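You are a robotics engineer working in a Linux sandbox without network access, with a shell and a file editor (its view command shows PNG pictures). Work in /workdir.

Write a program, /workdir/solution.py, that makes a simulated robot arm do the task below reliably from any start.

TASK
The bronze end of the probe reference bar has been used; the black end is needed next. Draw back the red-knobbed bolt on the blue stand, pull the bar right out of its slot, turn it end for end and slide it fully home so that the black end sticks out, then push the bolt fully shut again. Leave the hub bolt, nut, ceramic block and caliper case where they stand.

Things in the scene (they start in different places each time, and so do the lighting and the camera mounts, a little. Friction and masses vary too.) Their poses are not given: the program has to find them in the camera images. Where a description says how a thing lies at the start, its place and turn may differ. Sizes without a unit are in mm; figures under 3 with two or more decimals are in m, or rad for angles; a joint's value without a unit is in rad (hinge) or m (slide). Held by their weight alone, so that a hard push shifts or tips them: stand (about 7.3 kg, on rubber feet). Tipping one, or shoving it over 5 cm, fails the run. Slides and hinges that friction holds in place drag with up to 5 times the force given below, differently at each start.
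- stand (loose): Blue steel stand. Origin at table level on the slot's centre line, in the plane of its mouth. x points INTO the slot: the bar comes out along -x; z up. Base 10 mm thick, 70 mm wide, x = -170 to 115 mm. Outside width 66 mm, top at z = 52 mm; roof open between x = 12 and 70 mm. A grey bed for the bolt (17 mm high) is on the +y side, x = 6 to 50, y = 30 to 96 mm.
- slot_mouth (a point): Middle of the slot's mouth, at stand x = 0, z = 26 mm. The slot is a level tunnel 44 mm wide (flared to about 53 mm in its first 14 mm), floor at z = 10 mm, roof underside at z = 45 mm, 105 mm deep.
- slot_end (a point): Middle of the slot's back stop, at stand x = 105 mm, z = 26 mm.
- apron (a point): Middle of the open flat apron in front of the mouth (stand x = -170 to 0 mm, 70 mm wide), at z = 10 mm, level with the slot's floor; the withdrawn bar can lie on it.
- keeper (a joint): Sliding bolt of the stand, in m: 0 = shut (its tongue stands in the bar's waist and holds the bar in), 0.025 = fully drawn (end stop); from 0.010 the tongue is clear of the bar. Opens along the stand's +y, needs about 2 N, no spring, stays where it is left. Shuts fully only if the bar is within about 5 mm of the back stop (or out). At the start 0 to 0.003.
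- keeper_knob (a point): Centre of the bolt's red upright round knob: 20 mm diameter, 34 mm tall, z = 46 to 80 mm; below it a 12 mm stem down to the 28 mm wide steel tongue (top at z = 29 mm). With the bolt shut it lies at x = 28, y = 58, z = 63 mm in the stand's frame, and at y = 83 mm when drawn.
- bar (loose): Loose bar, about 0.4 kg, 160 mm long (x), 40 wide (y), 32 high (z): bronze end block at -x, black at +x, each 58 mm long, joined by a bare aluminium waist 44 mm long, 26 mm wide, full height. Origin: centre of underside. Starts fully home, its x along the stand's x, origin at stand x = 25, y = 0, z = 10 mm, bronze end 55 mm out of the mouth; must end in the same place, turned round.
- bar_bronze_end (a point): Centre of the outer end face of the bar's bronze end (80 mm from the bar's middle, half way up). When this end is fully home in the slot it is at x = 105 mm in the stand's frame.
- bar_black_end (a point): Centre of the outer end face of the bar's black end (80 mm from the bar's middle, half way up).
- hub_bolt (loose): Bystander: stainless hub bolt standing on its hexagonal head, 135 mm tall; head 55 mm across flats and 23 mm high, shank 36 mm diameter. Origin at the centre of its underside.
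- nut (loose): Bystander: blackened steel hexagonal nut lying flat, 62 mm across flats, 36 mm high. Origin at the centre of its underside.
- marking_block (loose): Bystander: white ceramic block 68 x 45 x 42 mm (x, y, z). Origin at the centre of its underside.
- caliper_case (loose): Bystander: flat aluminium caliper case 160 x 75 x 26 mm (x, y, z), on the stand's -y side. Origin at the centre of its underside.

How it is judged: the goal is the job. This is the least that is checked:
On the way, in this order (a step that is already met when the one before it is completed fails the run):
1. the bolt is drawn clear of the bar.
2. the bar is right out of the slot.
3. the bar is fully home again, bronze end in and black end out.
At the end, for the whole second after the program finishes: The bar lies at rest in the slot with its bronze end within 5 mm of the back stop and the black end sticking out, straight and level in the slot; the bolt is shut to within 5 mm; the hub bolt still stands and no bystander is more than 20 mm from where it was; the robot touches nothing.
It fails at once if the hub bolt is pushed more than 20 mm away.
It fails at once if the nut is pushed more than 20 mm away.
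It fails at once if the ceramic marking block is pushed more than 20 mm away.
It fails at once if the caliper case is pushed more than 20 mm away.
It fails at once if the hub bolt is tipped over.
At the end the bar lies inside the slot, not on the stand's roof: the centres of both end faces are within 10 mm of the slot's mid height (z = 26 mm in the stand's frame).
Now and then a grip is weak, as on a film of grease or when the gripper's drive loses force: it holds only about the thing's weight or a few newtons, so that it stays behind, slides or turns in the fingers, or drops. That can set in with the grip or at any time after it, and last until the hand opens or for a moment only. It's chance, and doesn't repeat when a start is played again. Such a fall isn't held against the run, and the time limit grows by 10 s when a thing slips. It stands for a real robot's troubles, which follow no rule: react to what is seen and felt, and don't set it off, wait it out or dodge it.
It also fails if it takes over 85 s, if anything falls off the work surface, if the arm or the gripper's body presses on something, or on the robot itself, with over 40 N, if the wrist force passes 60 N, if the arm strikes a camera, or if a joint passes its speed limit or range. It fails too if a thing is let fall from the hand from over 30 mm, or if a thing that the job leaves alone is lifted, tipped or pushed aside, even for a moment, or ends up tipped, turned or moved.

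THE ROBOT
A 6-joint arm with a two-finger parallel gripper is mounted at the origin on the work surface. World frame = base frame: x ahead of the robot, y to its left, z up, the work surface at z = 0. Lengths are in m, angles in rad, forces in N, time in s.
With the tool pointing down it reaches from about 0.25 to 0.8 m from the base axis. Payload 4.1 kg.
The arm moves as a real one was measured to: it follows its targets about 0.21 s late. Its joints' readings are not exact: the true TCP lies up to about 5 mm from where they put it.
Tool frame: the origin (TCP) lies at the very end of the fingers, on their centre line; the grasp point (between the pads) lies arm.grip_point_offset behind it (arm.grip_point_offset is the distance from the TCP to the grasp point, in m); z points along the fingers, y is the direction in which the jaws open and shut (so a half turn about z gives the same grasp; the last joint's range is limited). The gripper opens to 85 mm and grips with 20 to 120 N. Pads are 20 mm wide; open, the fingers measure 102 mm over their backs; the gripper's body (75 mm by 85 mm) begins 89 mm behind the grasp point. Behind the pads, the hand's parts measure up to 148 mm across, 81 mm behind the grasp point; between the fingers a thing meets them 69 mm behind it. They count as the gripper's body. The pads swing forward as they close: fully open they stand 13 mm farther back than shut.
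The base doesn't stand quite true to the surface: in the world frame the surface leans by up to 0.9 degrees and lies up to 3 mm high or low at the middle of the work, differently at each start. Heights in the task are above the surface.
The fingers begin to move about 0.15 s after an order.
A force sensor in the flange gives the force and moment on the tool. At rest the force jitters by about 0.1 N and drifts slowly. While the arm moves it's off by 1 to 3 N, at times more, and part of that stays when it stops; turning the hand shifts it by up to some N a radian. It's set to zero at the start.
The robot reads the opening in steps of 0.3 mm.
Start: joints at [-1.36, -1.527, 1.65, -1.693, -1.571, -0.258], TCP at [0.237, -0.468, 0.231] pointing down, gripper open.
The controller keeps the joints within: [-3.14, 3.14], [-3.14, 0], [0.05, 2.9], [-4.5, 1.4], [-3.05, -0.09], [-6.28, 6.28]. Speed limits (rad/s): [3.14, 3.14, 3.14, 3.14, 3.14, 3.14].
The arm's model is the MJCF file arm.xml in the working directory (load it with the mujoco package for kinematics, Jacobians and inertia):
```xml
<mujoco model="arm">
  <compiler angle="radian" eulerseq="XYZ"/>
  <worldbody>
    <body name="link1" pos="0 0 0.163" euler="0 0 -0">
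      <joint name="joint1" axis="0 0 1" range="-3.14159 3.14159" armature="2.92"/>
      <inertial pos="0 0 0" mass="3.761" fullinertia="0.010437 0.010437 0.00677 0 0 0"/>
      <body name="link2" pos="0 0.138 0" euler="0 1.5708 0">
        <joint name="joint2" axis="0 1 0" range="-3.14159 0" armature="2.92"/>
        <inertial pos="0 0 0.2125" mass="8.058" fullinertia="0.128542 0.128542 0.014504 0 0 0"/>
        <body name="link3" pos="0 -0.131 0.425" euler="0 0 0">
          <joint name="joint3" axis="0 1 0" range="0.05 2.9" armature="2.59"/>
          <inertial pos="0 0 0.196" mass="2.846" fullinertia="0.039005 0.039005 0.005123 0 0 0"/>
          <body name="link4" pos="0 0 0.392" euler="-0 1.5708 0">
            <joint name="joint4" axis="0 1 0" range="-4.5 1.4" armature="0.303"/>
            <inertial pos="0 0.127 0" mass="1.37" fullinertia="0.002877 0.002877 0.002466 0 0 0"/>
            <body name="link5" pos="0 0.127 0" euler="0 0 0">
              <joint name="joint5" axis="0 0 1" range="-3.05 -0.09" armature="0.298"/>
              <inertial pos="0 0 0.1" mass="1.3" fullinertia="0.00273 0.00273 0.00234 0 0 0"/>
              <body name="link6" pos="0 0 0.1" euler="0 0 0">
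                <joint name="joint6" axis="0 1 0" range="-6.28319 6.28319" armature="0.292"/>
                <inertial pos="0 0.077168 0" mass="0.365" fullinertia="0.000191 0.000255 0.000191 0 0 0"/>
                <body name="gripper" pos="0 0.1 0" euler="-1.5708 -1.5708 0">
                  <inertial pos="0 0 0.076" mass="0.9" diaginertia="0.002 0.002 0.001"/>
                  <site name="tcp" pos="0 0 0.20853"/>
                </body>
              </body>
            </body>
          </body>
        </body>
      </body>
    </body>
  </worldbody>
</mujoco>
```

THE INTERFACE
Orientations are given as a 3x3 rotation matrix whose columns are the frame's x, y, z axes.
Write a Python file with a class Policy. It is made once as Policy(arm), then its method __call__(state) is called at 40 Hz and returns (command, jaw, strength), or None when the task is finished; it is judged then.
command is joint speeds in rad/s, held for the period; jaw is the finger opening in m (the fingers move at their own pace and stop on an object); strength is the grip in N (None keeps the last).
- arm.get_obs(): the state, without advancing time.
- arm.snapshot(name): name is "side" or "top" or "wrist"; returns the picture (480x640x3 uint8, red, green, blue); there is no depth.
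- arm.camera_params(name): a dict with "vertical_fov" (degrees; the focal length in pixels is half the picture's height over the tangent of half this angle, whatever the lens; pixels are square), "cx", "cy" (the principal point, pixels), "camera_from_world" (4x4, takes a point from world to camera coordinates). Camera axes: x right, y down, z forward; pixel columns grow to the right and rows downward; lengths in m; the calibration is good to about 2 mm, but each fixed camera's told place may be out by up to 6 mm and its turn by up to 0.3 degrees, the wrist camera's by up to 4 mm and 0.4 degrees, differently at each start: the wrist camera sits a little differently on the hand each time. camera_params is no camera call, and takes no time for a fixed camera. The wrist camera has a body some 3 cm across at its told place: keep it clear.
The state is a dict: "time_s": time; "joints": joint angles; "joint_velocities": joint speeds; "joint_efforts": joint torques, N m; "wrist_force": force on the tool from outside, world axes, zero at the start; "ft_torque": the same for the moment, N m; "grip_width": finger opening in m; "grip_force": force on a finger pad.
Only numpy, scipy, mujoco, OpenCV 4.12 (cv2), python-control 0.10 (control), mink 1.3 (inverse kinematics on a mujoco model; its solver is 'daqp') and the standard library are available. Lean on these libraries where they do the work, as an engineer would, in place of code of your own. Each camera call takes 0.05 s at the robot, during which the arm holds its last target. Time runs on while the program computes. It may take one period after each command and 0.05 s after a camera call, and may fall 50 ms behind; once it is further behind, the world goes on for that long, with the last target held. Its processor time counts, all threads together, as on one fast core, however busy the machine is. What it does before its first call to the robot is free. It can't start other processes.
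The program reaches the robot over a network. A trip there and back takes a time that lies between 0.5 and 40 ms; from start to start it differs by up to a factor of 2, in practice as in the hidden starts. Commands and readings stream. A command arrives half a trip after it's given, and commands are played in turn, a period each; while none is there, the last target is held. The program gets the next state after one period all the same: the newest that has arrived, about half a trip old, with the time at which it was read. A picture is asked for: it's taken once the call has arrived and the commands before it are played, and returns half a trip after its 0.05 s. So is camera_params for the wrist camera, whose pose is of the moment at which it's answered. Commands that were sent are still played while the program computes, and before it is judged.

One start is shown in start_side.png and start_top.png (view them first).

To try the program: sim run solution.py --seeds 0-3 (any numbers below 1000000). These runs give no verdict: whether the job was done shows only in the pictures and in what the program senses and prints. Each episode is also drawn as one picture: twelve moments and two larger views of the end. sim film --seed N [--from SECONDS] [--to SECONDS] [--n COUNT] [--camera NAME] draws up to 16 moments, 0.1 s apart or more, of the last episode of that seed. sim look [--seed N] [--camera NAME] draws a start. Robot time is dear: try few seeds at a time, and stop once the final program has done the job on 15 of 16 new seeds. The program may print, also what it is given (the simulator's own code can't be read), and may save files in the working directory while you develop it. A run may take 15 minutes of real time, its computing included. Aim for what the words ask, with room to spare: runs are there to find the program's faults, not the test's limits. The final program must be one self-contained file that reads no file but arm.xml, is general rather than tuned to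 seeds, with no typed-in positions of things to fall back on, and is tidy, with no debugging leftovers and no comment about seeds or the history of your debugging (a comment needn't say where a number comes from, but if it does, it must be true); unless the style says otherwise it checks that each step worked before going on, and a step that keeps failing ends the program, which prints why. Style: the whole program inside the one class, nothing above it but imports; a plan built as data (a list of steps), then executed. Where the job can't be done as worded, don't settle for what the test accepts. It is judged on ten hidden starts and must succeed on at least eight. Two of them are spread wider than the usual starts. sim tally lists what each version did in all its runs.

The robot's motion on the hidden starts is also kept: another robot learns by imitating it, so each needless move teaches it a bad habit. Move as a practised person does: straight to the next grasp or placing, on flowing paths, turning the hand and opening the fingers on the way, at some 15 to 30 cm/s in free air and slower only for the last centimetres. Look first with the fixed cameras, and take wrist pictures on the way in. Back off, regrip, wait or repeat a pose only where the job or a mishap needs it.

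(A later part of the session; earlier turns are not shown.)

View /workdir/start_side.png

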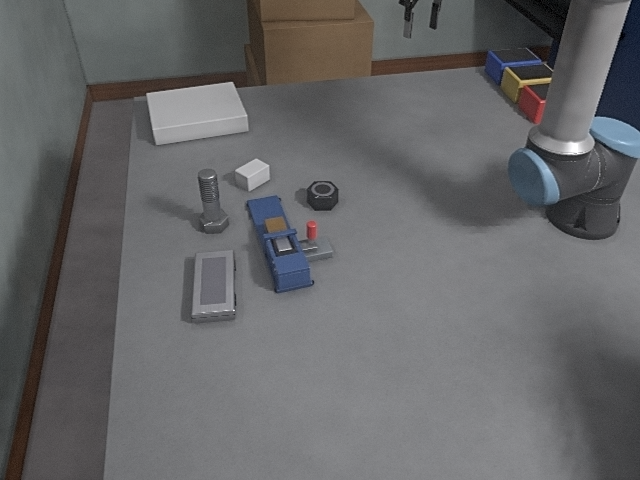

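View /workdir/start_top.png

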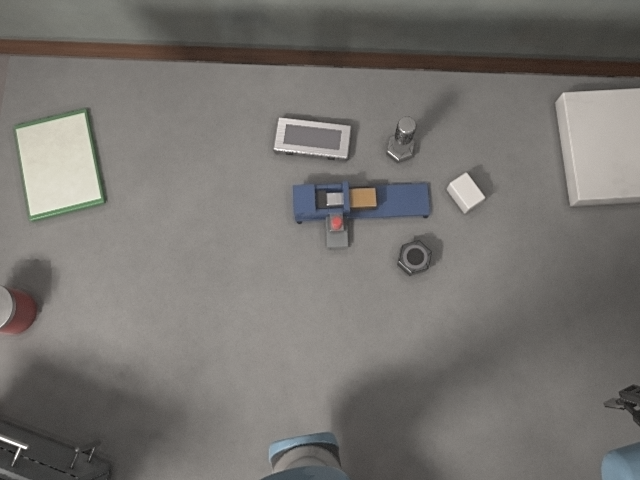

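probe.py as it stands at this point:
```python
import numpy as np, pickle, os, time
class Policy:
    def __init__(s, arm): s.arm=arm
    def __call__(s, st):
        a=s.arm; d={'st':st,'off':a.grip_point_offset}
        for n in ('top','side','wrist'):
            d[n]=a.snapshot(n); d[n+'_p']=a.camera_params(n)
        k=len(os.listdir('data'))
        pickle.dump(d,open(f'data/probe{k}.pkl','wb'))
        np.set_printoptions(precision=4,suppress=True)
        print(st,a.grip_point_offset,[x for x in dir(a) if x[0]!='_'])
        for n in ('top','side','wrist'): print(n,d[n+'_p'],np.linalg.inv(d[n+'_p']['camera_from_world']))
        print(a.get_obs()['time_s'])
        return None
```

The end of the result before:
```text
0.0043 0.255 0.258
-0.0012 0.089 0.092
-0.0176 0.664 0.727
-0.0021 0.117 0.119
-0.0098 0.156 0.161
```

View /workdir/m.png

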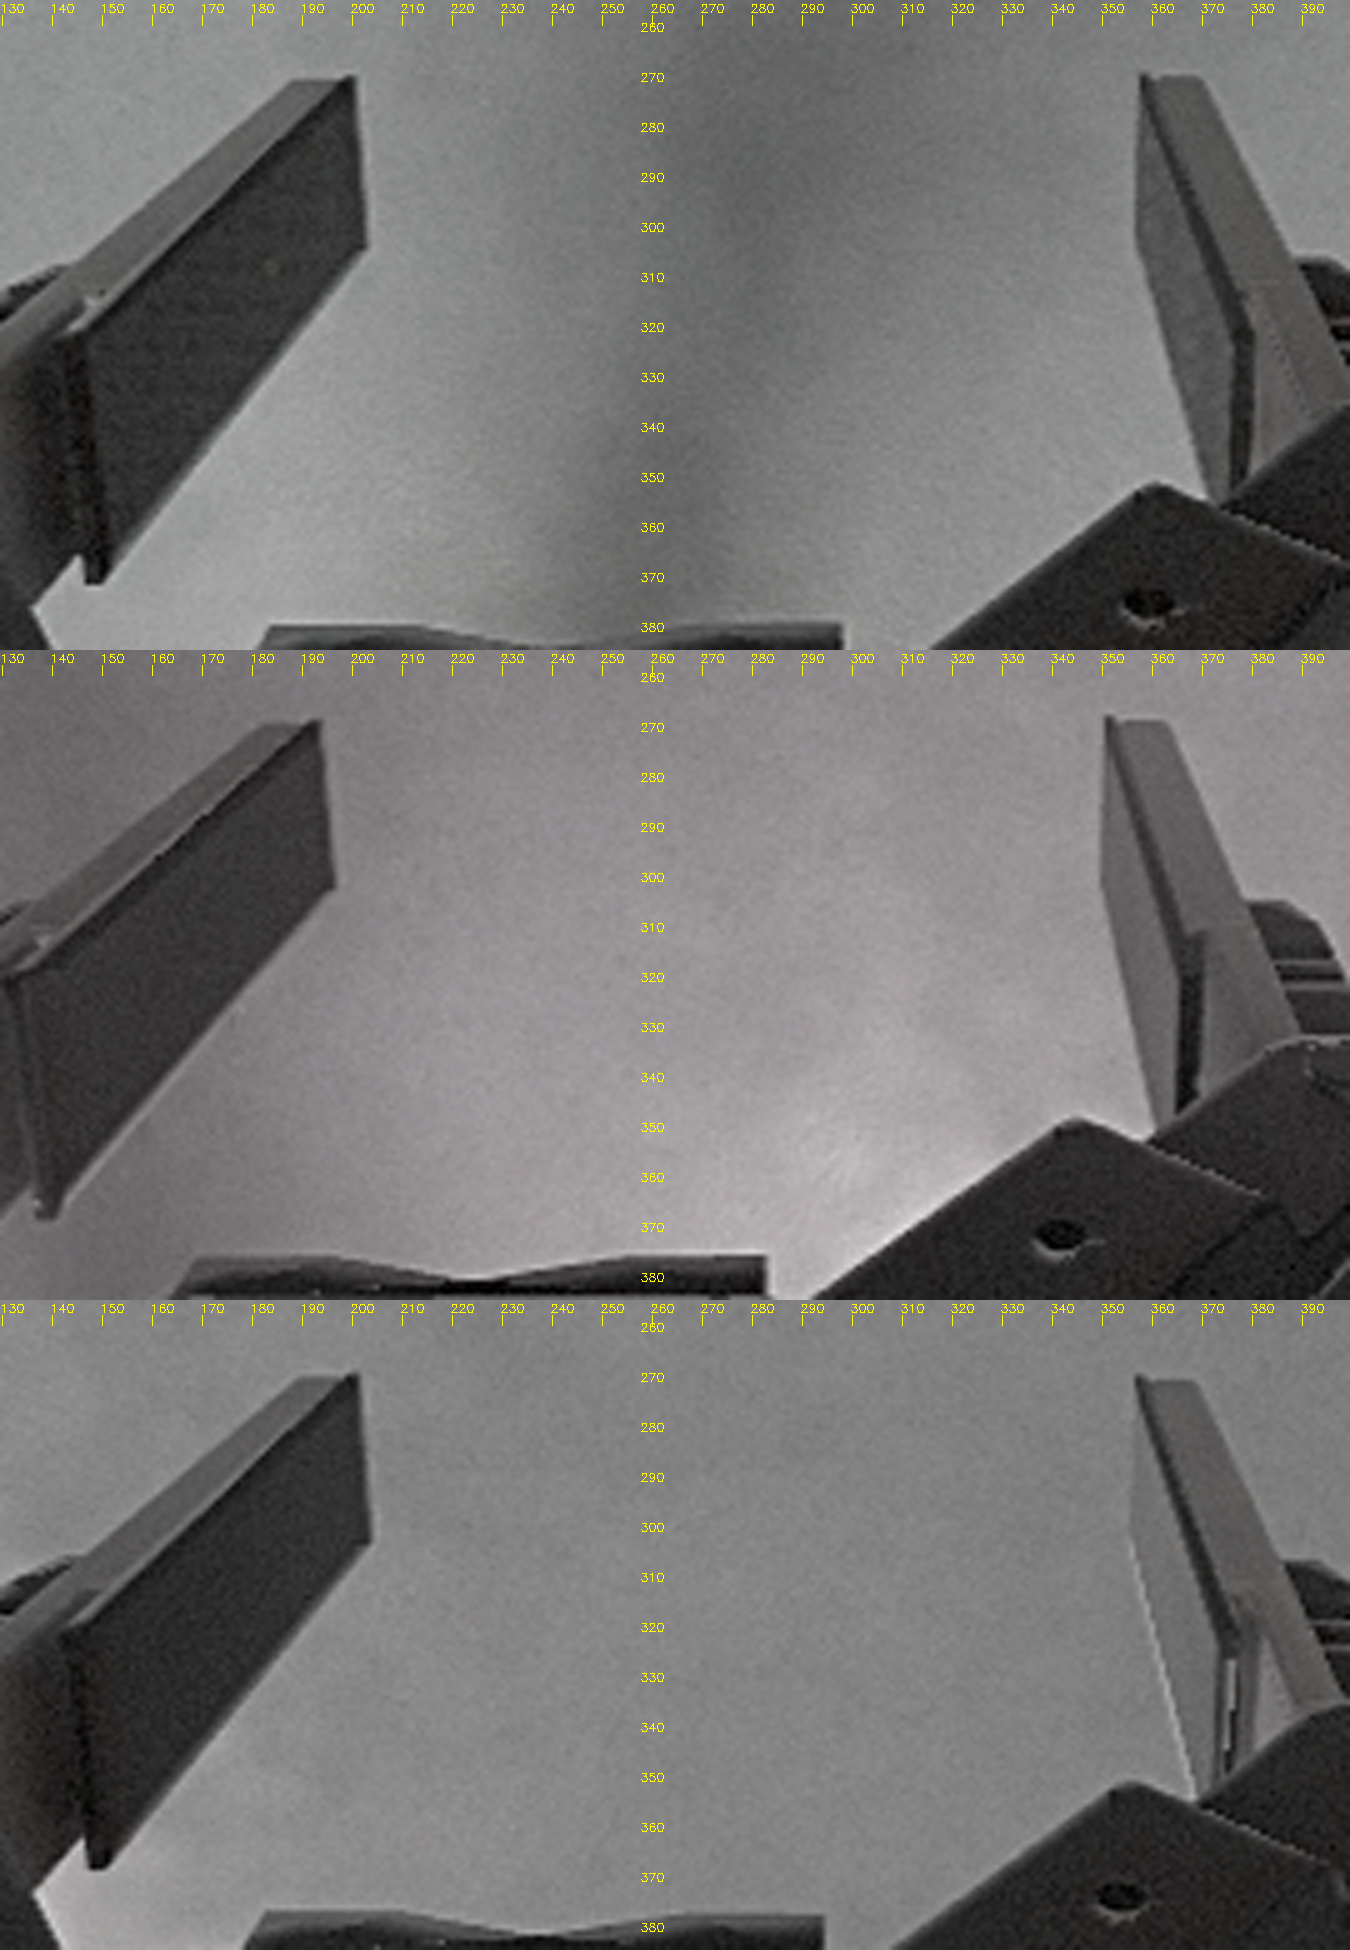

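```bash
cd /workdir; cat > solution.py <<'E'
import itertools
from types import SimpleNamespace

import cv2
import mink
import mujoco
import numpy as np
from scipy.interpolate import CubicHermiteSpline
from scipy.ndimage import convolve1d
from scipy.optimize import least_squares
from scipy.spatial.transform import Rotation


class Policy:
    """Turns the probe reference bar end for end in its stand.

    The hand draws the bolt, pulls the bar out by its bronze end and swings it round just above
    the apron, slides along it to the black end, pushes it home and shuts the bolt.

    A pose is (x, y, z, yaw) in the stand's frame. The hand points down, and its yaw is that of
    the tool's x axis, the side that carries the wrist camera. Units are m, rad, N and s.
    """

    class Mishap(Exception):
        """Something seen or felt shows that the current step has gone wrong."""

    PERIOD = 0.025
    CAMERA_TIME = 0.05
    ATTEMPTS = 4

    # Boxes: x, y and z ranges in mm, then the tint (1 blue, 0 grey, -1 bronze or red).
    STAND_BOXES = np.array([
        [-170, 115, -35, 35, 0, 10, 1],     # base
        [0, 12, -33, 33, 45, 52, 1],        # bridge over the mouth
        [70, 115, -30, 30, 45, 52, 1],      # rear roof
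        [0, 115, 22, 30, 10, 45, 1],        # walls
        [0, 115, -30, -22, 10, 45, 1],
        [105, 115, -30, 30, 10, 45, 1],     # back stop
        [6, 50, 30, 96, 0, 29, 0],          # bed and tongue of the bolt
        [18, 38, 48, 93, 29, 80, np.nan],   # wherever the knob may be
    ])
    BAR_BOXES = np.array([
        [-80, -22, -20, 20, 0, 32, -1],
        [-22, 22, -13, 13, 0, 32, 0],
        [22, 80, -20, 20, 0, 32, 0],
    ])
    FLOOR = 0.010
    BAR_WIDTH, BAR_HEIGHT, BAR_HALF_LENGTH = 0.040, 0.032, 0.080
    BAR_HOME = 0.025
    KNOB = np.array([0.028, 0.058])
    KNOB_WIDTH = 0.020
    HUB_SHANK_RADIUS = 0.018
    HAND_ROW = 315              # the hand fills the wrist picture below this row

    GRIP_OFFSET = 0.049         # from the bar's middle to where either end is gripped
    BAR_LEVEL = 0.016           # fingertip heights: on the bar,
    KNOB_LEVEL = 0.061          # on the knob, which also clears the bar and the roof,
    TRAVEL_LEVEL = 0.170        # and clear of the hub bolt
    KNOB_OPENING, BAR_OPENING = 0.046, 0.064
    LIGHT_GRIP, FIRM_GRIP = 25.0, 90.0
    LOW_LIFT, HIGH_LIFT = 0.005, 0.044
    HAND_SWEEP = 0.101          # radius that the hand's body sweeps while turning the bar
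    TURN_RATE = 1.7
    FORCE_LIMIT = 30.0

    MAP_STEP = 0.002            # pictures are searched as maps in the stand's frame
    MAP_X = np.arange(-0.340, 0.170, MAP_STEP)
    MAP_Y = np.arange(-0.230, 0.230, MAP_STEP)

    def __init__(self, arm):
        cv2.setNumThreads(1)
        self.arm = arm
        model = mujoco.MjModel.from_xml_path("arm.xml")
        self.commanded = mink.Configuration(model)
        self.measured = mink.Configuration(model)
        self.task = mink.FrameTask("tcp", "site", position_cost=1.0, orientation_cost=1.0)
        self.limits = [mink.ConfigurationLimit(model),
                       mink.VelocityLimit(model, {f"joint{i}": 2.6 for i in range(1, 7)})]
        self.stand_edges = self.box_edges(self.STAND_BOXES[:3], 0.005)
        self.bar_edges = self.box_edges(self.BAR_BOXES, 0.003)

        self.state = None
        self.forces = []
        self.zero_force = np.zeros(3)
        self.jaw, self.strength = 0.085, self.LIGHT_GRIP
        self.held_width = None

        self.stand = None           # best estimate of world <- stand
        self.frame = None           # the same, eased in so that corrections don't jerk the arm
        self.hand = None            # commanded pose of the hand
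        self.mount = None           # tool <- wrist camera
        self.bar = np.array([self.BAR_HOME, 0.0, self.FLOOR, 0.0])
        self.bolt = 0.0015
        self.program = self.execute(self.make_plan())

    def __call__(self, state):
        self.state = state
        self.forces = self.forces[-3:] + [state["wrist_force"]]
        return next(self.program, None)

    # ------------------------------------------------------------------ plan

    def make_plan(self):
        """The steps, each as (name, action, check that it worked)."""
        return [
            ("reach the stand", self.reach_knob, lambda: len(self.sightings) > 0),
            ("draw the bolt", self.draw_bolt, lambda: self.bolt > 0.018),
            ("pull the bar out", self.pull_bar, self.bar_is_out),
            ("turn the bar", self.turn_bar, self.bar_is_turned),
            ("slide the bar home", self.push_bar, self.bar_is_home),
            ("shut the bolt", self.shut_bolt, lambda: self.bolt < 0.003 and self.bar_is_home()),
        ]

    def execute(self, plan):
        try:
            self.survey()
        except self.Mishap as mishap:
            print(f"Stopped before moving: {mishap}.")
            return
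        for name, action, worked in plan:
            for attempt in range(self.ATTEMPTS):
                try:
                    if attempt:
                        yield from self.recover()
                    yield from action()
                    if worked():
                        break
                    reason = "its result is out of tolerance"
                except self.Mishap as mishap:
                    reason = str(mishap)
                print(f"{self.state['time_s']:.1f} s: could not {name}: {reason}.")
            else:
                yield from self.halt()
                yield from self.release(self.BAR_OPENING)
                print(f"Stopped: could not {name} in {self.ATTEMPTS} attempts: {reason}.")
                return
        print(f"Done: the bar is {1000 * (self.BAR_HOME - self.bar[0]):.1f} mm from the back stop "
              f"and the bolt {1000 * self.bolt:.1f} mm from shut.")

    def bar_is_out(self):
        return self.bar[0] < -self.BAR_HALF_LENGTH - 0.004

    def bar_is_turned(self):
        return abs(self.wrap(self.bar[3] - np.pi)) < 0.08 and abs(self.bar[1]) < 0.008

    def bar_is_home(self):
        return self.bar_is_turned() and self.bar[0] > self.BAR_HOME - 0.003

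    # ------------------------------------------------------------------ steps

    def reach_knob(self):
        """Flies in over the bystanders and down around the knob, looking on the way."""
        x, y = self.KNOB + [0, self.bolt]
        yaw = self.nearest_yaw(np.pi)
        self.jaw = self.KNOB_OPENING
        yield from self.move(
            [(x - 0.020, y, self.TRAVEL_LEVEL, yaw, 0.30), (x, y, 0.120, yaw, 0.17),
             (x, y, self.KNOB_LEVEL, yaw, 0.10)],
            blend=0.5, looks=(0.125, 0.035))

    def draw_bolt(self):
        yield from self.grip_knob()
        x, _, z, yaw = self.hand
        yield from self.move([(x, self.KNOB[1] + 0.023, z, yaw, 0.06)])
        yield from self.settle()
        self.bolt = self.felt_hand()[1] - self.KNOB[1]
        yield from self.release(self.KNOB_OPENING, look=self.refine_stand)

    def pull_bar(self):
        if self.bar_is_out():
            return
        yield from self.grip_bar(-1)
        _, _, z, yaw = self.hand
        yield from self.move([(self.pivot[0], 0.0, z + 0.001, yaw, 0.13)],
                             reach=-self.GRIP_OFFSET, comply=True)
        yield from self.settle()
        self.strength = self.FIRM_GRIP
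        self.locate_bar(self.look("wrist"))
        if abs(self.bar_in_hand() + self.GRIP_OFFSET) > 0.008:
            raise self.Mishap("the bar slid in the fingers")

    def turn_bar(self):
        """Swings the bar about its middle, so that its weight stays over the apron."""
        if self.held_width is None:
            if self.bar_is_turned():
                return
            yield from self.grip_bar(-1)
            self.strength = self.FIRM_GRIP
        reach = self.bar_in_hand()
        x, y, z, start = self.shifted(self.hand, reach)
        end = start + self.wrap(self.turn_sense * np.pi / 2 - start) + self.turn_sense * np.pi / 2
        end = np.pi * 2 * round((start + self.turn_sense * np.pi / 2) / (2 * np.pi))
        lift = self.lift if self.bar[2] == self.FLOOR else self.HIGH_LIFT + self.FLOOR
        down = z + self.FLOOR - self.bar[2]
        ease = np.clip((end - start) / 2, -0.3, 0.3)
        px, py = self.pivot
        yield from self.move(
            [(x, y, z + lift, start, 0.12), (px, py, z + lift, start + ease, 0.08),
             (px, py, z + lift, end - ease, 0.08), (px, 0.0, z + lift, end, 0.08),
             (px, 0.0, down + self.LOW_LIFT, end, 0.12), (px, 0.0, down, end, 0.03)],
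            reach=reach, blend=0.4)
        yield from self.settle(0.001)
        self.bar = np.array([px, 0.0, self.FLOOR, np.pi])
        yield from self.release(self.BAR_OPENING, look=self.refine_stand_and_bar)

    def push_bar(self):
        """Slides the bar in until the back stop is felt; the light grip caps the force."""
        if self.bar_is_home():
            return
        yield from self.grip_bar(+1)
        reach = self.bar_in_hand()
        z, yaw = self.hand[2] + 0.0005, self.nearest_yaw(0.0)
        path = [(-self.BAR_HALF_LENGTH + 0.012, 0.0, z, yaw, 0.07),
                (self.BAR_HOME - 0.005, 0.0, z, yaw, 0.12),
                (self.BAR_HOME + 0.002, 0.0, z, yaw, 0.02)]
        yield from self.move([p for p in path if p[0] > self.bar[0]], reach=reach, comply=True)
        yield from self.settle()
        self.bar = np.array([self.BAR_HOME, 0.0, self.FLOOR, np.pi])
        yield from self.release(self.BAR_OPENING, look=self.refine_stand_and_bar)

    def shut_bolt(self):
        yield from self.grip_knob()
        x, _, z, yaw = self.hand
        yield from self.move([(x, self.KNOB[1] + 0.003, z, yaw, 0.06),
                              (x, self.KNOB[1] - 0.001, z, yaw, 0.02)])
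        yield from self.settle()
        yield from self.release(self.KNOB_OPENING)
        yield from self.move([(*self.hand[:2], z + 0.07, yaw, 0.17)])
        yield from self.settle()
        view = self.look("wrist")
        self.locate_bolt(view)
        self.locate_bar(view)

    def recover(self):
        """Lets go, rises, and finds the stand, the bar and the bolt afresh."""
        yield from self.halt()
        yield from self.release(self.BAR_OPENING)
        x, y, _, yaw = self.hand
        overview = self.shifted((-0.045, 0.0, self.TRAVEL_LEVEL, yaw), -0.07)
        yield from self.move([(x, y, self.TRAVEL_LEVEL - 0.02, yaw, 0.2), (*overview, 0.2)])
        yield from self.settle()
        view = self.look("wrist")
        self.locate_bar(view, spread=np.pi)
        self.refine_stand(view)
        self.locate_bolt(view)

    # ------------------------------------------------------------------ gripping

    def grip_knob(self):
        """Brings the open jaws around the knob, from above or along the stand, and closes them."""
        x, y = self.KNOB + [0, self.bolt]
        goal = np.array([x, y, self.KNOB_LEVEL, self.nearest_yaw(0.0, np.pi)])
        if self.hand[2] < self.KNOB_LEVEL - 0.01:
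            hx, hy = self.hand[:2]
            path = [(hx, hy, goal[2] + 0.006, goal[3], 0.15), (hx, y, goal[2] + 0.002, goal[3], 0.18),
                    (*goal, 0.12)]
            yield from self.move(path, jaw=(0.06, self.KNOB_OPENING))
        elif np.linalg.norm(self.hand - goal) > 0.004:
            self.jaw = self.KNOB_OPENING
            yield from self.move([(x, y, max(self.hand[2], 0.12), goal[3], 0.2), (*goal, 0.12)])
        yield from self.close(self.KNOB_WIDTH, "the knob")

    def grip_bar(self, end):
        """Grips the bar's bronze (-1) or black (+1) end by the shortest safe way."""
        x, y, z, yaw = self.shifted(self.bar, end * self.GRIP_OFFSET)
        goal = np.array([x, y, z - self.FLOOR + self.BAR_LEVEL, self.nearest_yaw(yaw + np.pi)])
        if self.hand[2] < self.BAR_LEVEL + 0.01:
            path = [(*goal, 0.18)]
        elif self.hand[2] < self.KNOB_LEVEL + 0.01:
            level = self.KNOB_LEVEL + 0.005
            path = [(x + 0.005, self.hand[1], level, goal[3], 0.15), (x, y, level, goal[3], 0.18),
                    (*goal, 0.11)]
        else:
            path = [(x, y, self.TRAVEL_LEVEL - 0.02, goal[3], 0.2),
                    (x, y, self.KNOB_LEVEL, goal[3], 0.2), (*goal, 0.08)]
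        self.jaw = self.BAR_OPENING
        yield from self.move(path)
        yield from self.close(self.BAR_WIDTH, "the bar")

    def close(self, width, thing):
        yield from self.settle(0.004)
        self.zero_force = np.mean(self.forces, axis=0)
        self.jaw, self.strength = 0.0, self.LIGHT_GRIP
        widths = []
        while len(widths) < 12 or (np.ptp(widths[-3:]) > 0.0004 and len(widths) < 60):
            yield self.command()
            widths.append(self.state["grip_width"])
        if abs(widths[-1] - width) > 0.004:
            raise self.Mishap(f"the fingers closed to {1000 * widths[-1]:.0f} mm on {thing}")
        self.held_width = widths[-1]

    def release(self, opening, look=None):
        """Opens the jaws; a wrist picture for `look` is taken as they part."""
        clear = min(self.state["grip_width"] + 0.006, opening - 0.002)
        self.jaw, self.held_width = opening, None
        for _ in range(40):
            if self.state["grip_width"] > clear:
                break
            yield self.command()
        self.zero_force = self.forces[-1]
        if look:
            look(self.look("wrist"))

    def bar_in_hand(self):
        """How far the bar's middle lies ahead of the fingers along the tool's x axis."""
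        hand = self.felt_hand()
        return (self.bar - hand)[:2] @ [np.cos(hand[3]), np.sin(hand[3])]

    # ------------------------------------------------------------------ motion

    def move(self, waypoints, reach=0.0, blend=0.3, looks=(), jaw=None, comply=False):
        """Follows (x, y, z, yaw, speed) waypoints on one rounded path, watching force and grip.

        The waypoints are for a point `reach` ahead of the fingers. `looks` are distances from the
        goal at which to take wrist pictures, and `jaw` is (distance from the goal, opening). With
        `comply` the hand gives way to sideways and vertical forces.
        """
        waypoints = np.array(waypoints)
        poses = np.vstack([self.shifted(self.hand, reach), waypoints[:, :4]])
        legs = np.diff(poses, axis=0)
        durations = np.maximum(np.linalg.norm(legs[:, :3], axis=1) / waypoints[:, 4],
                               abs(legs[:, 3]) / self.TURN_RATE)
        times = np.r_[0, np.cumsum(durations + 1e-6)]
        ticks = np.arange(-blend / 2 + 2 * self.PERIOD, times[-1] + blend / 2, self.PERIOD)
        window = np.hanning(2 * round(blend / 2 / self.PERIOD) + 1)
        path = np.column_stack([np.interp(ticks, times, column) for column in poses.T])
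        path = convolve1d(path, window / window.sum(), axis=0, mode="nearest")

        looks, give = list(looks), np.zeros(4)
        for pose in path:
            force = self.force()
            if comply:
                give[1:3] += 0.0003 * self.PERIOD * (force - np.clip(force, -4, 4))[1:3]
            self.hand = self.shifted(pose + give, -reach)
            yield self.command()
            self.watch()
            remaining = np.linalg.norm((poses[-1] - pose)[:3])
            if jaw and remaining < jaw[0]:
                self.jaw = jaw[1]
            if looks and remaining < looks[0]:
                looks.pop(0)
                self.refine_stand(self.look("wrist"))

    def settle(self, tolerance=0.002):
        """Waits for the arm, which follows late, to catch up with its target."""
        for _ in range(16):
            if np.linalg.norm((self.felt_hand() - self.hand) * [1, 1, 1, 0.1]) < tolerance:
                break
            yield self.command()
            self.watch()

    def halt(self):
        """Takes the target back to where the arm really is."""
        for self.hand in np.linspace(self.hand, self.felt_hand(), 5)[1:]:
            yield self.command()

    def watch(self):
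        push = np.linalg.norm(self.force())
        if push > self.FORCE_LIMIT:
            raise self.Mishap(f"the hand met {push:.0f} N")
        if self.held_width is not None and abs(self.state["grip_width"] - self.held_width) > 0.003:
            raise self.Mishap("the grip was lost")

    def command(self):
        """One period's order: the joint speeds that take the target to the hand's pose."""
        change = np.linalg.inv(self.frame) @ self.stand
        twist = np.r_[change[:3, 3], Rotation.from_matrix(change[:3, :3]).as_rotvec()]
        self.frame = self.frame @ self.transform(0.2 * twist)
        target = self.frame @ self.matrix(self.hand) @ np.diag([1.0, -1.0, -1.0, 1.0])
        self.task.set_target(mink.SE3.from_matrix(target))
        speeds = mink.solve_ik(self.commanded, [self.task], self.PERIOD, "daqp", 1e-9,
                               limits=self.limits)
        self.commanded.integrate_inplace(speeds, self.PERIOD)
        return speeds, self.jaw, self.strength

    def force(self):
        """The force on the hand since it last gripped or let go, in the stand's axes."""
        return (np.mean(self.forces[-2:], axis=0) - self.zero_force) @ self.frame[:3, :3]

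    def tool_at(self, joints):
        self.measured.update(joints)
        return self.measured.get_transform_frame_to_world("tcp", "site").as_matrix()

    def felt_hand(self):
        """The hand's pose according to the joint readings."""
        tool = np.linalg.inv(self.frame) @ self.tool_at(self.state["joints"])
        return np.r_[tool[:3, 3], self.nearest_yaw(np.arctan2(tool[1, 0], tool[0, 0]))]

    def nearest_yaw(self, yaw, period=2 * np.pi):
        return yaw + period * round((self.hand[3] - yaw) / period)

    # ------------------------------------------------------------------ first look

    def survey(self):
        """Finds the stand and the bystanders, plans the turn and calibrates the wrist camera."""
        self.commanded.update(self.state["joints"])
        tool = self.tool_at(self.state["joints"])
        told = self.arm.camera_params("wrist")
        self.wrist_lens = self.lens(told)
        self.told_mount = self.mount = np.linalg.inv(told["camera_from_world"] @ tool)
        top, side, wrist = (self.look(name) for name in ("top", "side", "wrist"))

        self.first_stand = self.stand = self.frame = self.fit_stand(top, self.find_stand(top))
        seen = [(top, self.stand), (side, self.fit_stand(side, self.stand))]
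        self.hand = np.zeros(4)
        self.hand = self.felt_hand()
        self.plan_turn(self.find_bystanders(seen))
        self.calibrate_mount(wrist)

    def find_stand(self, view):
        """A rough pose from the blue patch of the stand's size that has the bronze end on it."""
        coloured = cv2.morphologyEx((abs(view.tint) > 0.08).astype(np.uint8), cv2.MORPH_CLOSE,
                                    np.ones((5, 5)))
        count, labels, stats, _ = cv2.connectedComponentsWithStats(coloured)
        camera = np.linalg.inv(view.from_world)
        candidates = []
        for label in 1 + np.flatnonzero((stats[1:, 4] > 1200) & (stats[1:, 4] < 12000)):
            rows, columns = np.nonzero(labels == label)
            rays = self.rays(view.lens, np.c_[columns, rows]) @ camera[:3, :3].T
            points = (camera[:3, 3] + rays * (0.025 - camera[2, 3]) / rays[:, 2:])[:, :2]
            tint = view.tint[rows, columns]
            blue, bronze = points[tint > 0.08], points[tint < -0.15]
            if len(blue) < 800 or len(bronze) < 100:
                continue
            corners = cv2.boxPoints(cv2.minAreaRect(blue.astype(np.float32)))
            middle = corners.mean(axis=0)
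            short, long = sorted(np.diff(corners[:3], axis=0), key=np.linalg.norm)
            axis = long / np.linalg.norm(long)
            # The knob, the only warm colour off the centre line, lies on the +y side.
            across = (bronze - middle) @ [-axis[1], axis[0]]
            axis *= np.sign(np.percentile(across, 97) + np.percentile(across, 3)
                            - 2 * np.median(across))
            misfit = abs(np.linalg.norm(long) - 0.290) + abs(np.linalg.norm(short) - 0.078)
            pose = (*(middle + 0.0275 * axis), 0.0, np.arctan2(axis[1], axis[0]))
            candidates.append((misfit, pose))
        if not candidates or min(candidates)[0] > 0.06:
            raise self.Mishap("the stand is not to be seen")
        return self.matrix(min(candidates)[1])

    def fit_stand(self, view, stand):
        """The level pose at which the stand's outline fits a fixed camera's picture."""
        for search in (16, 4, 2):
            edges = self.outline(view, stand, self.stand_edges, np.eye(4), search)
            fit = least_squares(
                lambda p: self.misfit(view.lens, view.from_world @ stand
                                      @ self.matrix((p[0], p[1], 0.0, p[2])), edges),
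                np.zeros(3), loss="soft_l1", f_scale=0.5, max_nfev=8)
            stand = stand @ self.matrix((*fit.x[:2], 0.0, fit.x[2]))
        return stand

    def find_bystanders(self, seen):
        """Each bystander's level outlines as (height, points), by matching both fixed pictures."""
        def polygon(corners):
            sides = [np.linspace(a, b, int(abs(b - a) / 0.001), endpoint=False)
                     for a, b in zip(corners, np.roll(corners, -1))]
            return np.concatenate(sides)

        def regular(radius, count):
            return polygon(radius * np.exp(2j * np.pi * np.arange(count) / count))

        def rectangle(length, width):
            return polygon(np.array([1, -1, -1, 1]) * length / 2 + np.array([1j, 1j, -1j, -1j]) * width / 2)

        shapes = {
            "hub bolt": ([(0.135, regular(self.HUB_SHANK_RADIUS, 24)), (0.023, regular(0.0318, 6))], 60, 10),
            "nut": ([(0.036, np.r_[regular(0.0358, 6), regular(0.018, 24)])], 60, 7.5),
            "block": ([(0.042, rectangle(0.068, 0.045))], 180, 6),
            "case": ([(0.026, rectangle(0.160, 0.075))], 180, 3),
        }
        found = {}
        for name, (outlines, symmetry, step) in shapes.items():
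            layers = []
            for height, points in outlines:
                field = sum(self.edge_directions(view, stand, height) for view, stand in seen)
                along = np.roll(points, -1) - points
                layers.append((field, points, -(along / abs(along)) ** 2 / len(points)))
            _, place, yaw = self.match(layers, np.radians(np.arange(0, symmetry, step)))
            found[name] = [(height, place + points * np.exp(1j * yaw)) for height, points in outlines]
        return found

    def edge_directions(self, view, stand, height):
        """A map of the edges at one height: complex, with twice the gradient's angle."""
        grey = self.to_map(view, view.picture, stand, height).mean(axis=2, dtype=np.float32)
        level = np.log(grey + 20)
        gradient = cv2.Sobel(level, -1, 1, 0) + 1j * cv2.Sobel(level, -1, 0, 1)
        field = gradient ** 2 / (abs(gradient) ** 2 + 0.4 ** 2)
        field[abs(self.to_map(view, view.tint, stand, height)) > 0.08] = 0
        return field

    def plan_turn(self, bystanders):
        """Chooses the point about which, the height at which and the way in which the bar turns."""
        sweep = np.hypot(self.BAR_HALF_LENGTH, self.BAR_WIDTH / 2)
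        pivots = (np.arange(-0.125, -0.088, 0.001)[:, None] + 1j * np.arange(-0.016, 0.017, 0.001)).ravel()
        outlines = list(itertools.chain(*bystanders.values()))
        for self.lift in (self.LOW_LIFT, self.HIGH_LIFT):
            points = np.concatenate([p[::2] for top, p in outlines if top > self.FLOOR + self.lift - 0.005])
            room = np.minimum(abs(pivots[:, None] - points).min(axis=1), -pivots.real) - sweep
            best = np.argmax(np.minimum(room, 0.013) - 0.05 * abs(pivots + sweep))
            if room[best] > 0.006:
                break
        self.pivot = np.array([pivots[best].real, pivots[best].imag])
        self.room = room[best]
        # The hand passes on the side away from the hub bolt; a positive turn takes it through -y.
        hub = bystanders["hub bolt"][0][1].mean() - pivots[best]
        self.turn_sense = 1 if hub.imag > 0 else -1

    def calibrate_mount(self, view):
        """Starts the wrist camera's calibration from the outline of the pad that faces it."""
        y = -view.width / 2
        corners = np.array([[0.01, y, -0.06], [0.01, y, -0.013], [-0.01, y, -0.013], [-0.01, y, -0.06]])
        sides = [np.linspace(a, b, 22)[1:-1] for a, b in zip(corners, corners[1:])]
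        points = np.vstack(sides)
        directions = np.vstack([np.gradient(side, axis=0) for side in sides])
        level = np.log(view.picture.mean(axis=2, dtype=np.float32) + 20)
        self.sightings, self.correction = [], np.zeros(12)
        for search in (16, 3):
            pixels, normals = self.project_edges(view.lens, np.linalg.inv(self.mount), points, directions)
            outward = np.sign(np.sum((pixels - pixels.mean(axis=0)) * normals, axis=1))
            self.pad_edges = self.trace(level, points, pixels, normals * outward[:, None], search)
            self.adjust()

    # ------------------------------------------------------------------ wrist pictures

    def refine_stand(self, view):
        """Adds a wrist picture to those that fix the stand and the camera's mount."""
        earlier = self.sightings[-3:]
        for search in (24 if not earlier else 8, 3):
            view.from_world = np.linalg.inv(view.tool @ self.mount)
            edges = self.outline(view, self.stand, self.stand_edges, np.eye(4), search)
            self.sightings = earlier + [(view.tool, edges)]
            self.adjust()
        view.from_world = np.linalg.inv(view.tool @ self.mount)

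    def refine_stand_and_bar(self, view):
        self.refine_stand(view)
        self.locate_bar(view)

    def adjust(self):
        """Fits the stand's pose and the camera's mount to the traced edges, within their tolerances."""
        spread = np.array([10, 10, 6, 6, 6, 20, 2.5, 2.5, 1.5, 4, 4, 6]) * 1e-3

        def poses(correction):
            return (self.first_stand @ self.transform(correction[:6]),
                    self.told_mount @ self.transform(correction[6:]))

        def residuals(correction):
            stand, mount = poses(correction)
            from_tool = np.linalg.inv(mount)
            parts = [self.misfit(self.wrist_lens, from_tool @ np.linalg.solve(tool, stand), edges)
                     for tool, edges in self.sightings]
            return np.concatenate([*parts, self.misfit(self.wrist_lens, from_tool, self.pad_edges),
                                   np.tile(correction / spread / 2, 8)])

        self.correction = least_squares(residuals, self.correction, loss="soft_l1", f_scale=0.6,
                                        x_scale=spread, max_nfev=5).x
        self.stand, self.mount = poses(self.correction)

    def locate_bar(self, view, spread=0.0):
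        """Finds the bar anywhere near the stand, within `spread` of the yaw that it should have."""
        height = self.FLOOR + self.BAR_HEIGHT
        visible = np.ones(view.tint.shape, np.float32)
        visible[self.HAND_ROW:] = 0
        for boxes, frame in ((self.STAND_BOXES[1:3], self.stand), (self.finger_boxes(view), view.tool)):
            for box in boxes:
                corners = np.array(list(itertools.product(*box[:6].reshape(3, 2) / 1000)))
                hull = cv2.convexHull(self.project(view.lens, view.from_world @ frame, corners).astype(np.int32))
                cv2.fillConvexPoly(visible, hull, 0)
        tint, visible = (self.to_map(view, image, self.stand, height) for image in (view.tint, visible))
        bronze = visible * np.where(tint < -0.12, 1.0, -1.0)
        grey = visible * np.where(abs(tint) > 0.08, -1.0, 0.3)

        def face(box):
            return (np.arange(box[0] + 1, box[1], 2)[:, None]
                    + 1j * np.arange(box[2] + 1, box[3], 2)).ravel() / 1000

        faces = [face(box) for box in self.BAR_BOXES]
        score, place, yaw = self.match([(bronze, faces[0], None), (grey, np.r_[faces[1], faces[2]], None)],
                                       self.bar[3] + np.arange(-spread, spread + 0.01, 0.07))
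        if score < 80:
            raise self.Mishap("the bar is not to be seen")
        on_stand = abs(place.imag) < 0.035 and place.real > -0.170
        self.bar = np.array([place.real, place.imag, self.FLOOR if on_stand else 0.0, yaw])
        for search in (6, 2):
            edges = self.outline(view, self.stand, self.bar_edges, self.matrix(self.bar), search)

            def residuals(p):
                bar = self.matrix(self.bar + [p[0], p[1], 0.0, p[2]])
                return np.r_[self.misfit(view.lens, view.from_world @ self.stand @ bar, edges),
                             p / [0.003, 0.003, 0.02]]

            step = least_squares(residuals, np.zeros(3), loss="soft_l1", f_scale=0.5, max_nfev=5).x
            self.bar = self.bar + [step[0], step[1], 0.0, step[2]]

    def locate_bolt(self, view):
        """Finds the travel at which both rims of the knob fall on red, if the knob is in view."""
        angles = np.linspace(0, 2 * np.pi, 16, endpoint=False)
        rims = np.array([[self.KNOB[0] + r * np.cos(a), self.KNOB[1] + r * np.sin(a), z]
                         for a in angles for r in (0.007, 0.009) for z in (0.048, 0.079)])
        travels = np.arange(-0.004, 0.029, 0.0005)
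        points = (rims + travels[:, None, None] * [0, 1, 0]).reshape(-1, 3)
        pixels = self.project(view.lens, view.from_world @ self.stand, points)
        red, green, blue = self.sample(view.picture, pixels.reshape(len(travels), -1, 2)).T.astype(float)
        share = ((red > 1.3 * green) & (green < 1.2 * blue)).mean(axis=0)
        if share.max() > 0.8:
            self.bolt = travels[share > share.max() - 0.05].mean()

    # ------------------------------------------------------------------ picture tools

    def look(self, name):
        """A picture with its camera's pose and its tint: positive for blue, negative for bronze."""
        before = self.arm.get_obs()
        view = SimpleNamespace(picture=cv2.GaussianBlur(self.arm.snapshot(name), (3, 3), 0), tool=None)
        if name == "wrist":
            self.state = after = self.arm.get_obs()
            joints = CubicHermiteSpline(*zip(*[(s["time_s"], s["joints"], s["joint_velocities"])
                                               for s in (before, after)]))
            view.tool = self.tool_at(joints(after["time_s"] - self.CAMERA_TIME))
            view.width = after["grip_width"]
            view.lens, view.from_world = self.wrist_lens, np.linalg.inv(view.tool @ self.mount)
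        else:
            told = self.arm.camera_params(name)
            view.lens, view.from_world = self.lens(told), np.array(told["camera_from_world"])
        table = np.median(view.picture[60:300:6, 40:600:6].reshape(-1, 3), axis=0).astype(np.float32)
        red, blue = view.picture[..., 0] / table[0], view.picture[..., 2] / table[2]
        view.tint = (blue - red) / (blue + red + 0.2)
        return view

    def outline(self, view, stand, edges, part, search):
        """Traces those edges of a part (at pose `part` on the stand) that divide two tints."""
        points, directions = edges
        from_part = view.from_world @ stand @ part
        pixels, normals = self.project_edges(view.lens, from_part, points, directions)
        last_row = 476 if view.tool is None else self.HAND_ROW
        inside = np.all((pixels > 3) & (pixels < [636, last_row]), axis=1)
        points, pixels, normals = points[inside], pixels[inside], normals[inside]
        offsets = np.array([0.1, -0.1, 3, -3])[:, None, None]
        depths, tints = self.cast(view, stand, (pixels + offsets * normals).reshape(-1, 2))
        depths, tints = depths.reshape(4, -1), tints.reshape(4, -1)
        rise = tints[0] - tints[1]
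        unhidden = depths[:2].min(axis=0) > points @ from_part[2, :3] + from_part[2, 3] - 0.002
        keep = unhidden & (abs(rise) > 0) & (rise == tints[2] - tints[3])
        if keep.sum() < 8:
            raise self.Mishap("too little of the stand is in view")
        return self.trace(view.tint, points[keep], pixels[keep],
                          normals[keep] * np.sign(rise[keep, None]), search)

    def trace(self, image, points, pixels, normals, search):
        """Finds where the image rises along each normal, near the shift that suits all edges best."""
        slack = min(search, 4)
        span = int(1.5 * search) + slack + 2
        profiles = self.sample(image, pixels[:, None] + normals[:, None] * np.arange(-span - 1, span + 2)[:, None])
        slopes = profiles[:, 2:] - profiles[:, :-2]
        rows = np.arange(len(points))
        shifts = np.mgrid[-search:search + 1, -search:search + 1].reshape(2, -1).T * (search > slack)
        columns = np.rint(shifts @ normals.T).astype(int) + span
        expected = columns[np.clip(slopes, 0, 0.15)[rows, columns].sum(axis=1).argmax()]
        near = abs(np.arange(2 * span + 1) - expected[:, None]) <= slack
        peak = np.where(near, slopes, -np.inf).argmax(axis=1)
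        a, b, c = (slopes[rows, peak + k] for k in (-1, 0, 1))
        offsets = peak - span + np.clip(0.5 * (c - a) / np.maximum(2 * b - a - c, 1e-6), -1, 1)
        found = b > 0.04
        if found.mean() < 0.4:
            raise self.Mishap("an outline is not where it should be")
        return points[found], normals[found], (pixels + normals * offsets[:, None])[found]

    def cast(self, view, stand, pixels):
        """The depth and tint of the modelled thing that each pixel shows."""
        groups = [(self.STAND_BOXES, stand), (self.BAR_BOXES, stand @ self.matrix(self.bar))]
        if view.tool is not None:
            groups.append((self.finger_boxes(view), view.tool))
        rays = self.rays(view.lens, pixels)
        depths, tints = [np.full(len(rays), 9.0)], [0.0]
        for boxes, frame in groups:
            camera = np.linalg.inv(view.from_world @ frame)
            scale = 1 / (camera[:3, :3] @ rays.T + 1e-12)
            for box in boxes:
                low, high = (box[:6].reshape(3, 2).T / 1000 - camera[:3, 3])[:, :, None] * scale
                enter, leave = np.minimum(low, high).max(axis=0), np.maximum(low, high).min(axis=0)
                depths.append(np.where(enter < leave, enter, np.inf))
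                tints.append(box[6])
        return np.min(depths, axis=0), np.array(tints)[np.argmin(depths, axis=0)]

    def match(self, layers, yaws):
        """The best (score, place, yaw) of a pattern on maps; places are complex, x + iy.

        A layer is (map, points, weights): the weights are the points' edge directions on a map
        of edge directions, or None on a plain map.
        """
        best = (-np.inf, 0j, 0.0)
        for yaw in yaws:
            scores = 0
            for field, points, weights in layers:
                cells = points * np.exp(1j * yaw) / self.MAP_STEP
                rows, columns = np.rint(cells.imag).astype(int), np.rint(cells.real).astype(int)
                half = np.array([abs(rows).max(), abs(columns).max()])
                kernel = np.zeros(2 * half + 1, np.complex64)
                np.add.at(kernel, (rows + half[0], columns + half[1]),
                          1 if weights is None else weights * np.exp(2j * yaw))
                for part in (np.real,) if weights is None else (np.real, np.imag):
                    scores = scores + cv2.filter2D(part(field).astype(np.float32), -1, part(kernel).copy(),
                                                   borderType=cv2.BORDER_CONSTANT)
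            _, score, _, (column, row) = cv2.minMaxLoc(cv2.GaussianBlur(scores, (3, 3), 0))
            if score > best[0]:
                best = (score, self.MAP_X[column] + 1j * self.MAP_Y[row], yaw)
        return best

    def to_map(self, view, image, stand, height):
        """Redraws an image on a level plane of the stand's frame."""
        focal, cx, cy = view.lens
        cells = [[self.MAP_STEP, 0, self.MAP_X[0]], [0, self.MAP_STEP, self.MAP_Y[0]], [0, 0, height], [0, 0, 1]]
        homography = np.array([[focal, 0, cx], [0, focal, cy], [0, 0, 1]]) @ (view.from_world @ stand)[:3] @ cells
        return cv2.warpPerspective(image, homography, (len(self.MAP_X), len(self.MAP_Y)),
                                   flags=cv2.WARP_INVERSE_MAP | cv2.INTER_LINEAR)

    # ------------------------------------------------------------------ geometry

    @staticmethod
    def finger_boxes(view):
        gap = 500 * view.width - 2
        return np.array([[-12, 12, gap, 75, -110, 0, np.nan], [-12, 12, -75, -gap, -110, 0, np.nan]])

    @staticmethod
    def box_edges(boxes, spacing):
        """Points along the level edges of boxes, and those edges' directions."""
        points, directions = [], []
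        for box, axis in itertools.product(boxes, (0, 1)):
            ranges = list(box[:6].reshape(3, 2) / 1000)
            ranges[axis] = np.arange(ranges[axis][0] + spacing / 2, ranges[axis][1], spacing)
            for point in itertools.product(*ranges):
                points.append(point)
                directions.append(np.eye(3)[axis] * 0.001)
        return np.array(points), np.array(directions)

    @staticmethod
    def lens(told):
        return np.array([240 / np.tan(np.radians(told["vertical_fov"]) / 2), told["cx"], told["cy"]])

    @staticmethod
    def sample(image, pixels):
        return cv2.remap(image, pixels.astype(np.float32), None, cv2.INTER_LINEAR,
                         borderMode=cv2.BORDER_REPLICATE)

    @staticmethod
    def rays(lens, pixels):
        return np.c_[(pixels - lens[1:]) / lens[0], np.ones(len(pixels))]

    @staticmethod
    def project(lens, to_camera, points):
        points = points @ to_camera[:3, :3].T + to_camera[:3, 3]
        return points[:, :2] / points[:, 2:] * lens[0] + lens[1:]

    def project_edges(self, lens, to_camera, points, directions):
        pixels = self.project(lens, to_camera, points)
        normals = (self.project(lens, to_camera, points + directions) - pixels)[:, ::-1] * [1, -1]
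        return pixels, normals / np.linalg.norm(normals, axis=1, keepdims=True)

    def misfit(self, lens, to_camera, edges):
        """How far, in pixels, modelled edges lie from the traced ones."""
        points, normals, pixels = edges
        return np.sum((self.project(lens, to_camera, points) - pixels) * normals, axis=1)

    @staticmethod
    def transform(twist):
        """The 4x4 matrix of a shift and a rotation vector."""
        result = np.eye(4)
        result[:3, 3], result[:3, :3] = twist[:3], cv2.Rodrigues(np.array(twist[3:], float))[0]
        return result

    def matrix(self, pose):
        return self.transform((*pose[:3], 0.0, 0.0, pose[3]))

    @staticmethod
    def shifted(pose, distance):
        """The pose moved along its own x axis."""
        return np.array(pose) + distance * np.array([np.cos(pose[3]), np.sin(pose[3]), 0.0, 0.0])

    @staticmethod
    def wrap(angle):
        return (angle + np.pi) % (2 * np.pi) - np.pi
E
cat > probe.py <<'E'
import numpy as np, pickle, os
class Policy:
    def __init__(s, arm): s.arm=arm
    def __call__(s, st):
        a=s.arm; d={'st':st}
        for n in ('top','side','wrist'):
            d[n]=a.snapshot(n); d[n+'_p']=a.camera_params(n)
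        k=len([f for f in os.listdir('data') if f.startswith('probe')])
        pickle.dump(d,open(f'data/probe{k}.pkl','wb'))
E
sim run probe.py --seeds 6,8,15,22,25,34,35,14,3,7 2>&1 | tail -3; ls data
```

```text
seed 7: ran (1.46 s)
  peaks (forces smoothed over 0.04 s; joint_speed as a share of its limit): {'wrist_N': 0.03, 'joint_speed': 0.0}
10 run
p2_2.pkl
p2_3.pkl
probe0.pkl
probe1.pkl
probe10.pkl
probe11.pkl
probe2.pkl
probe3.pkl
probe4.pkl
probe5.pkl
probe6.pkl
probe7.pkl
probe8.pkl
probe9.pkl
```

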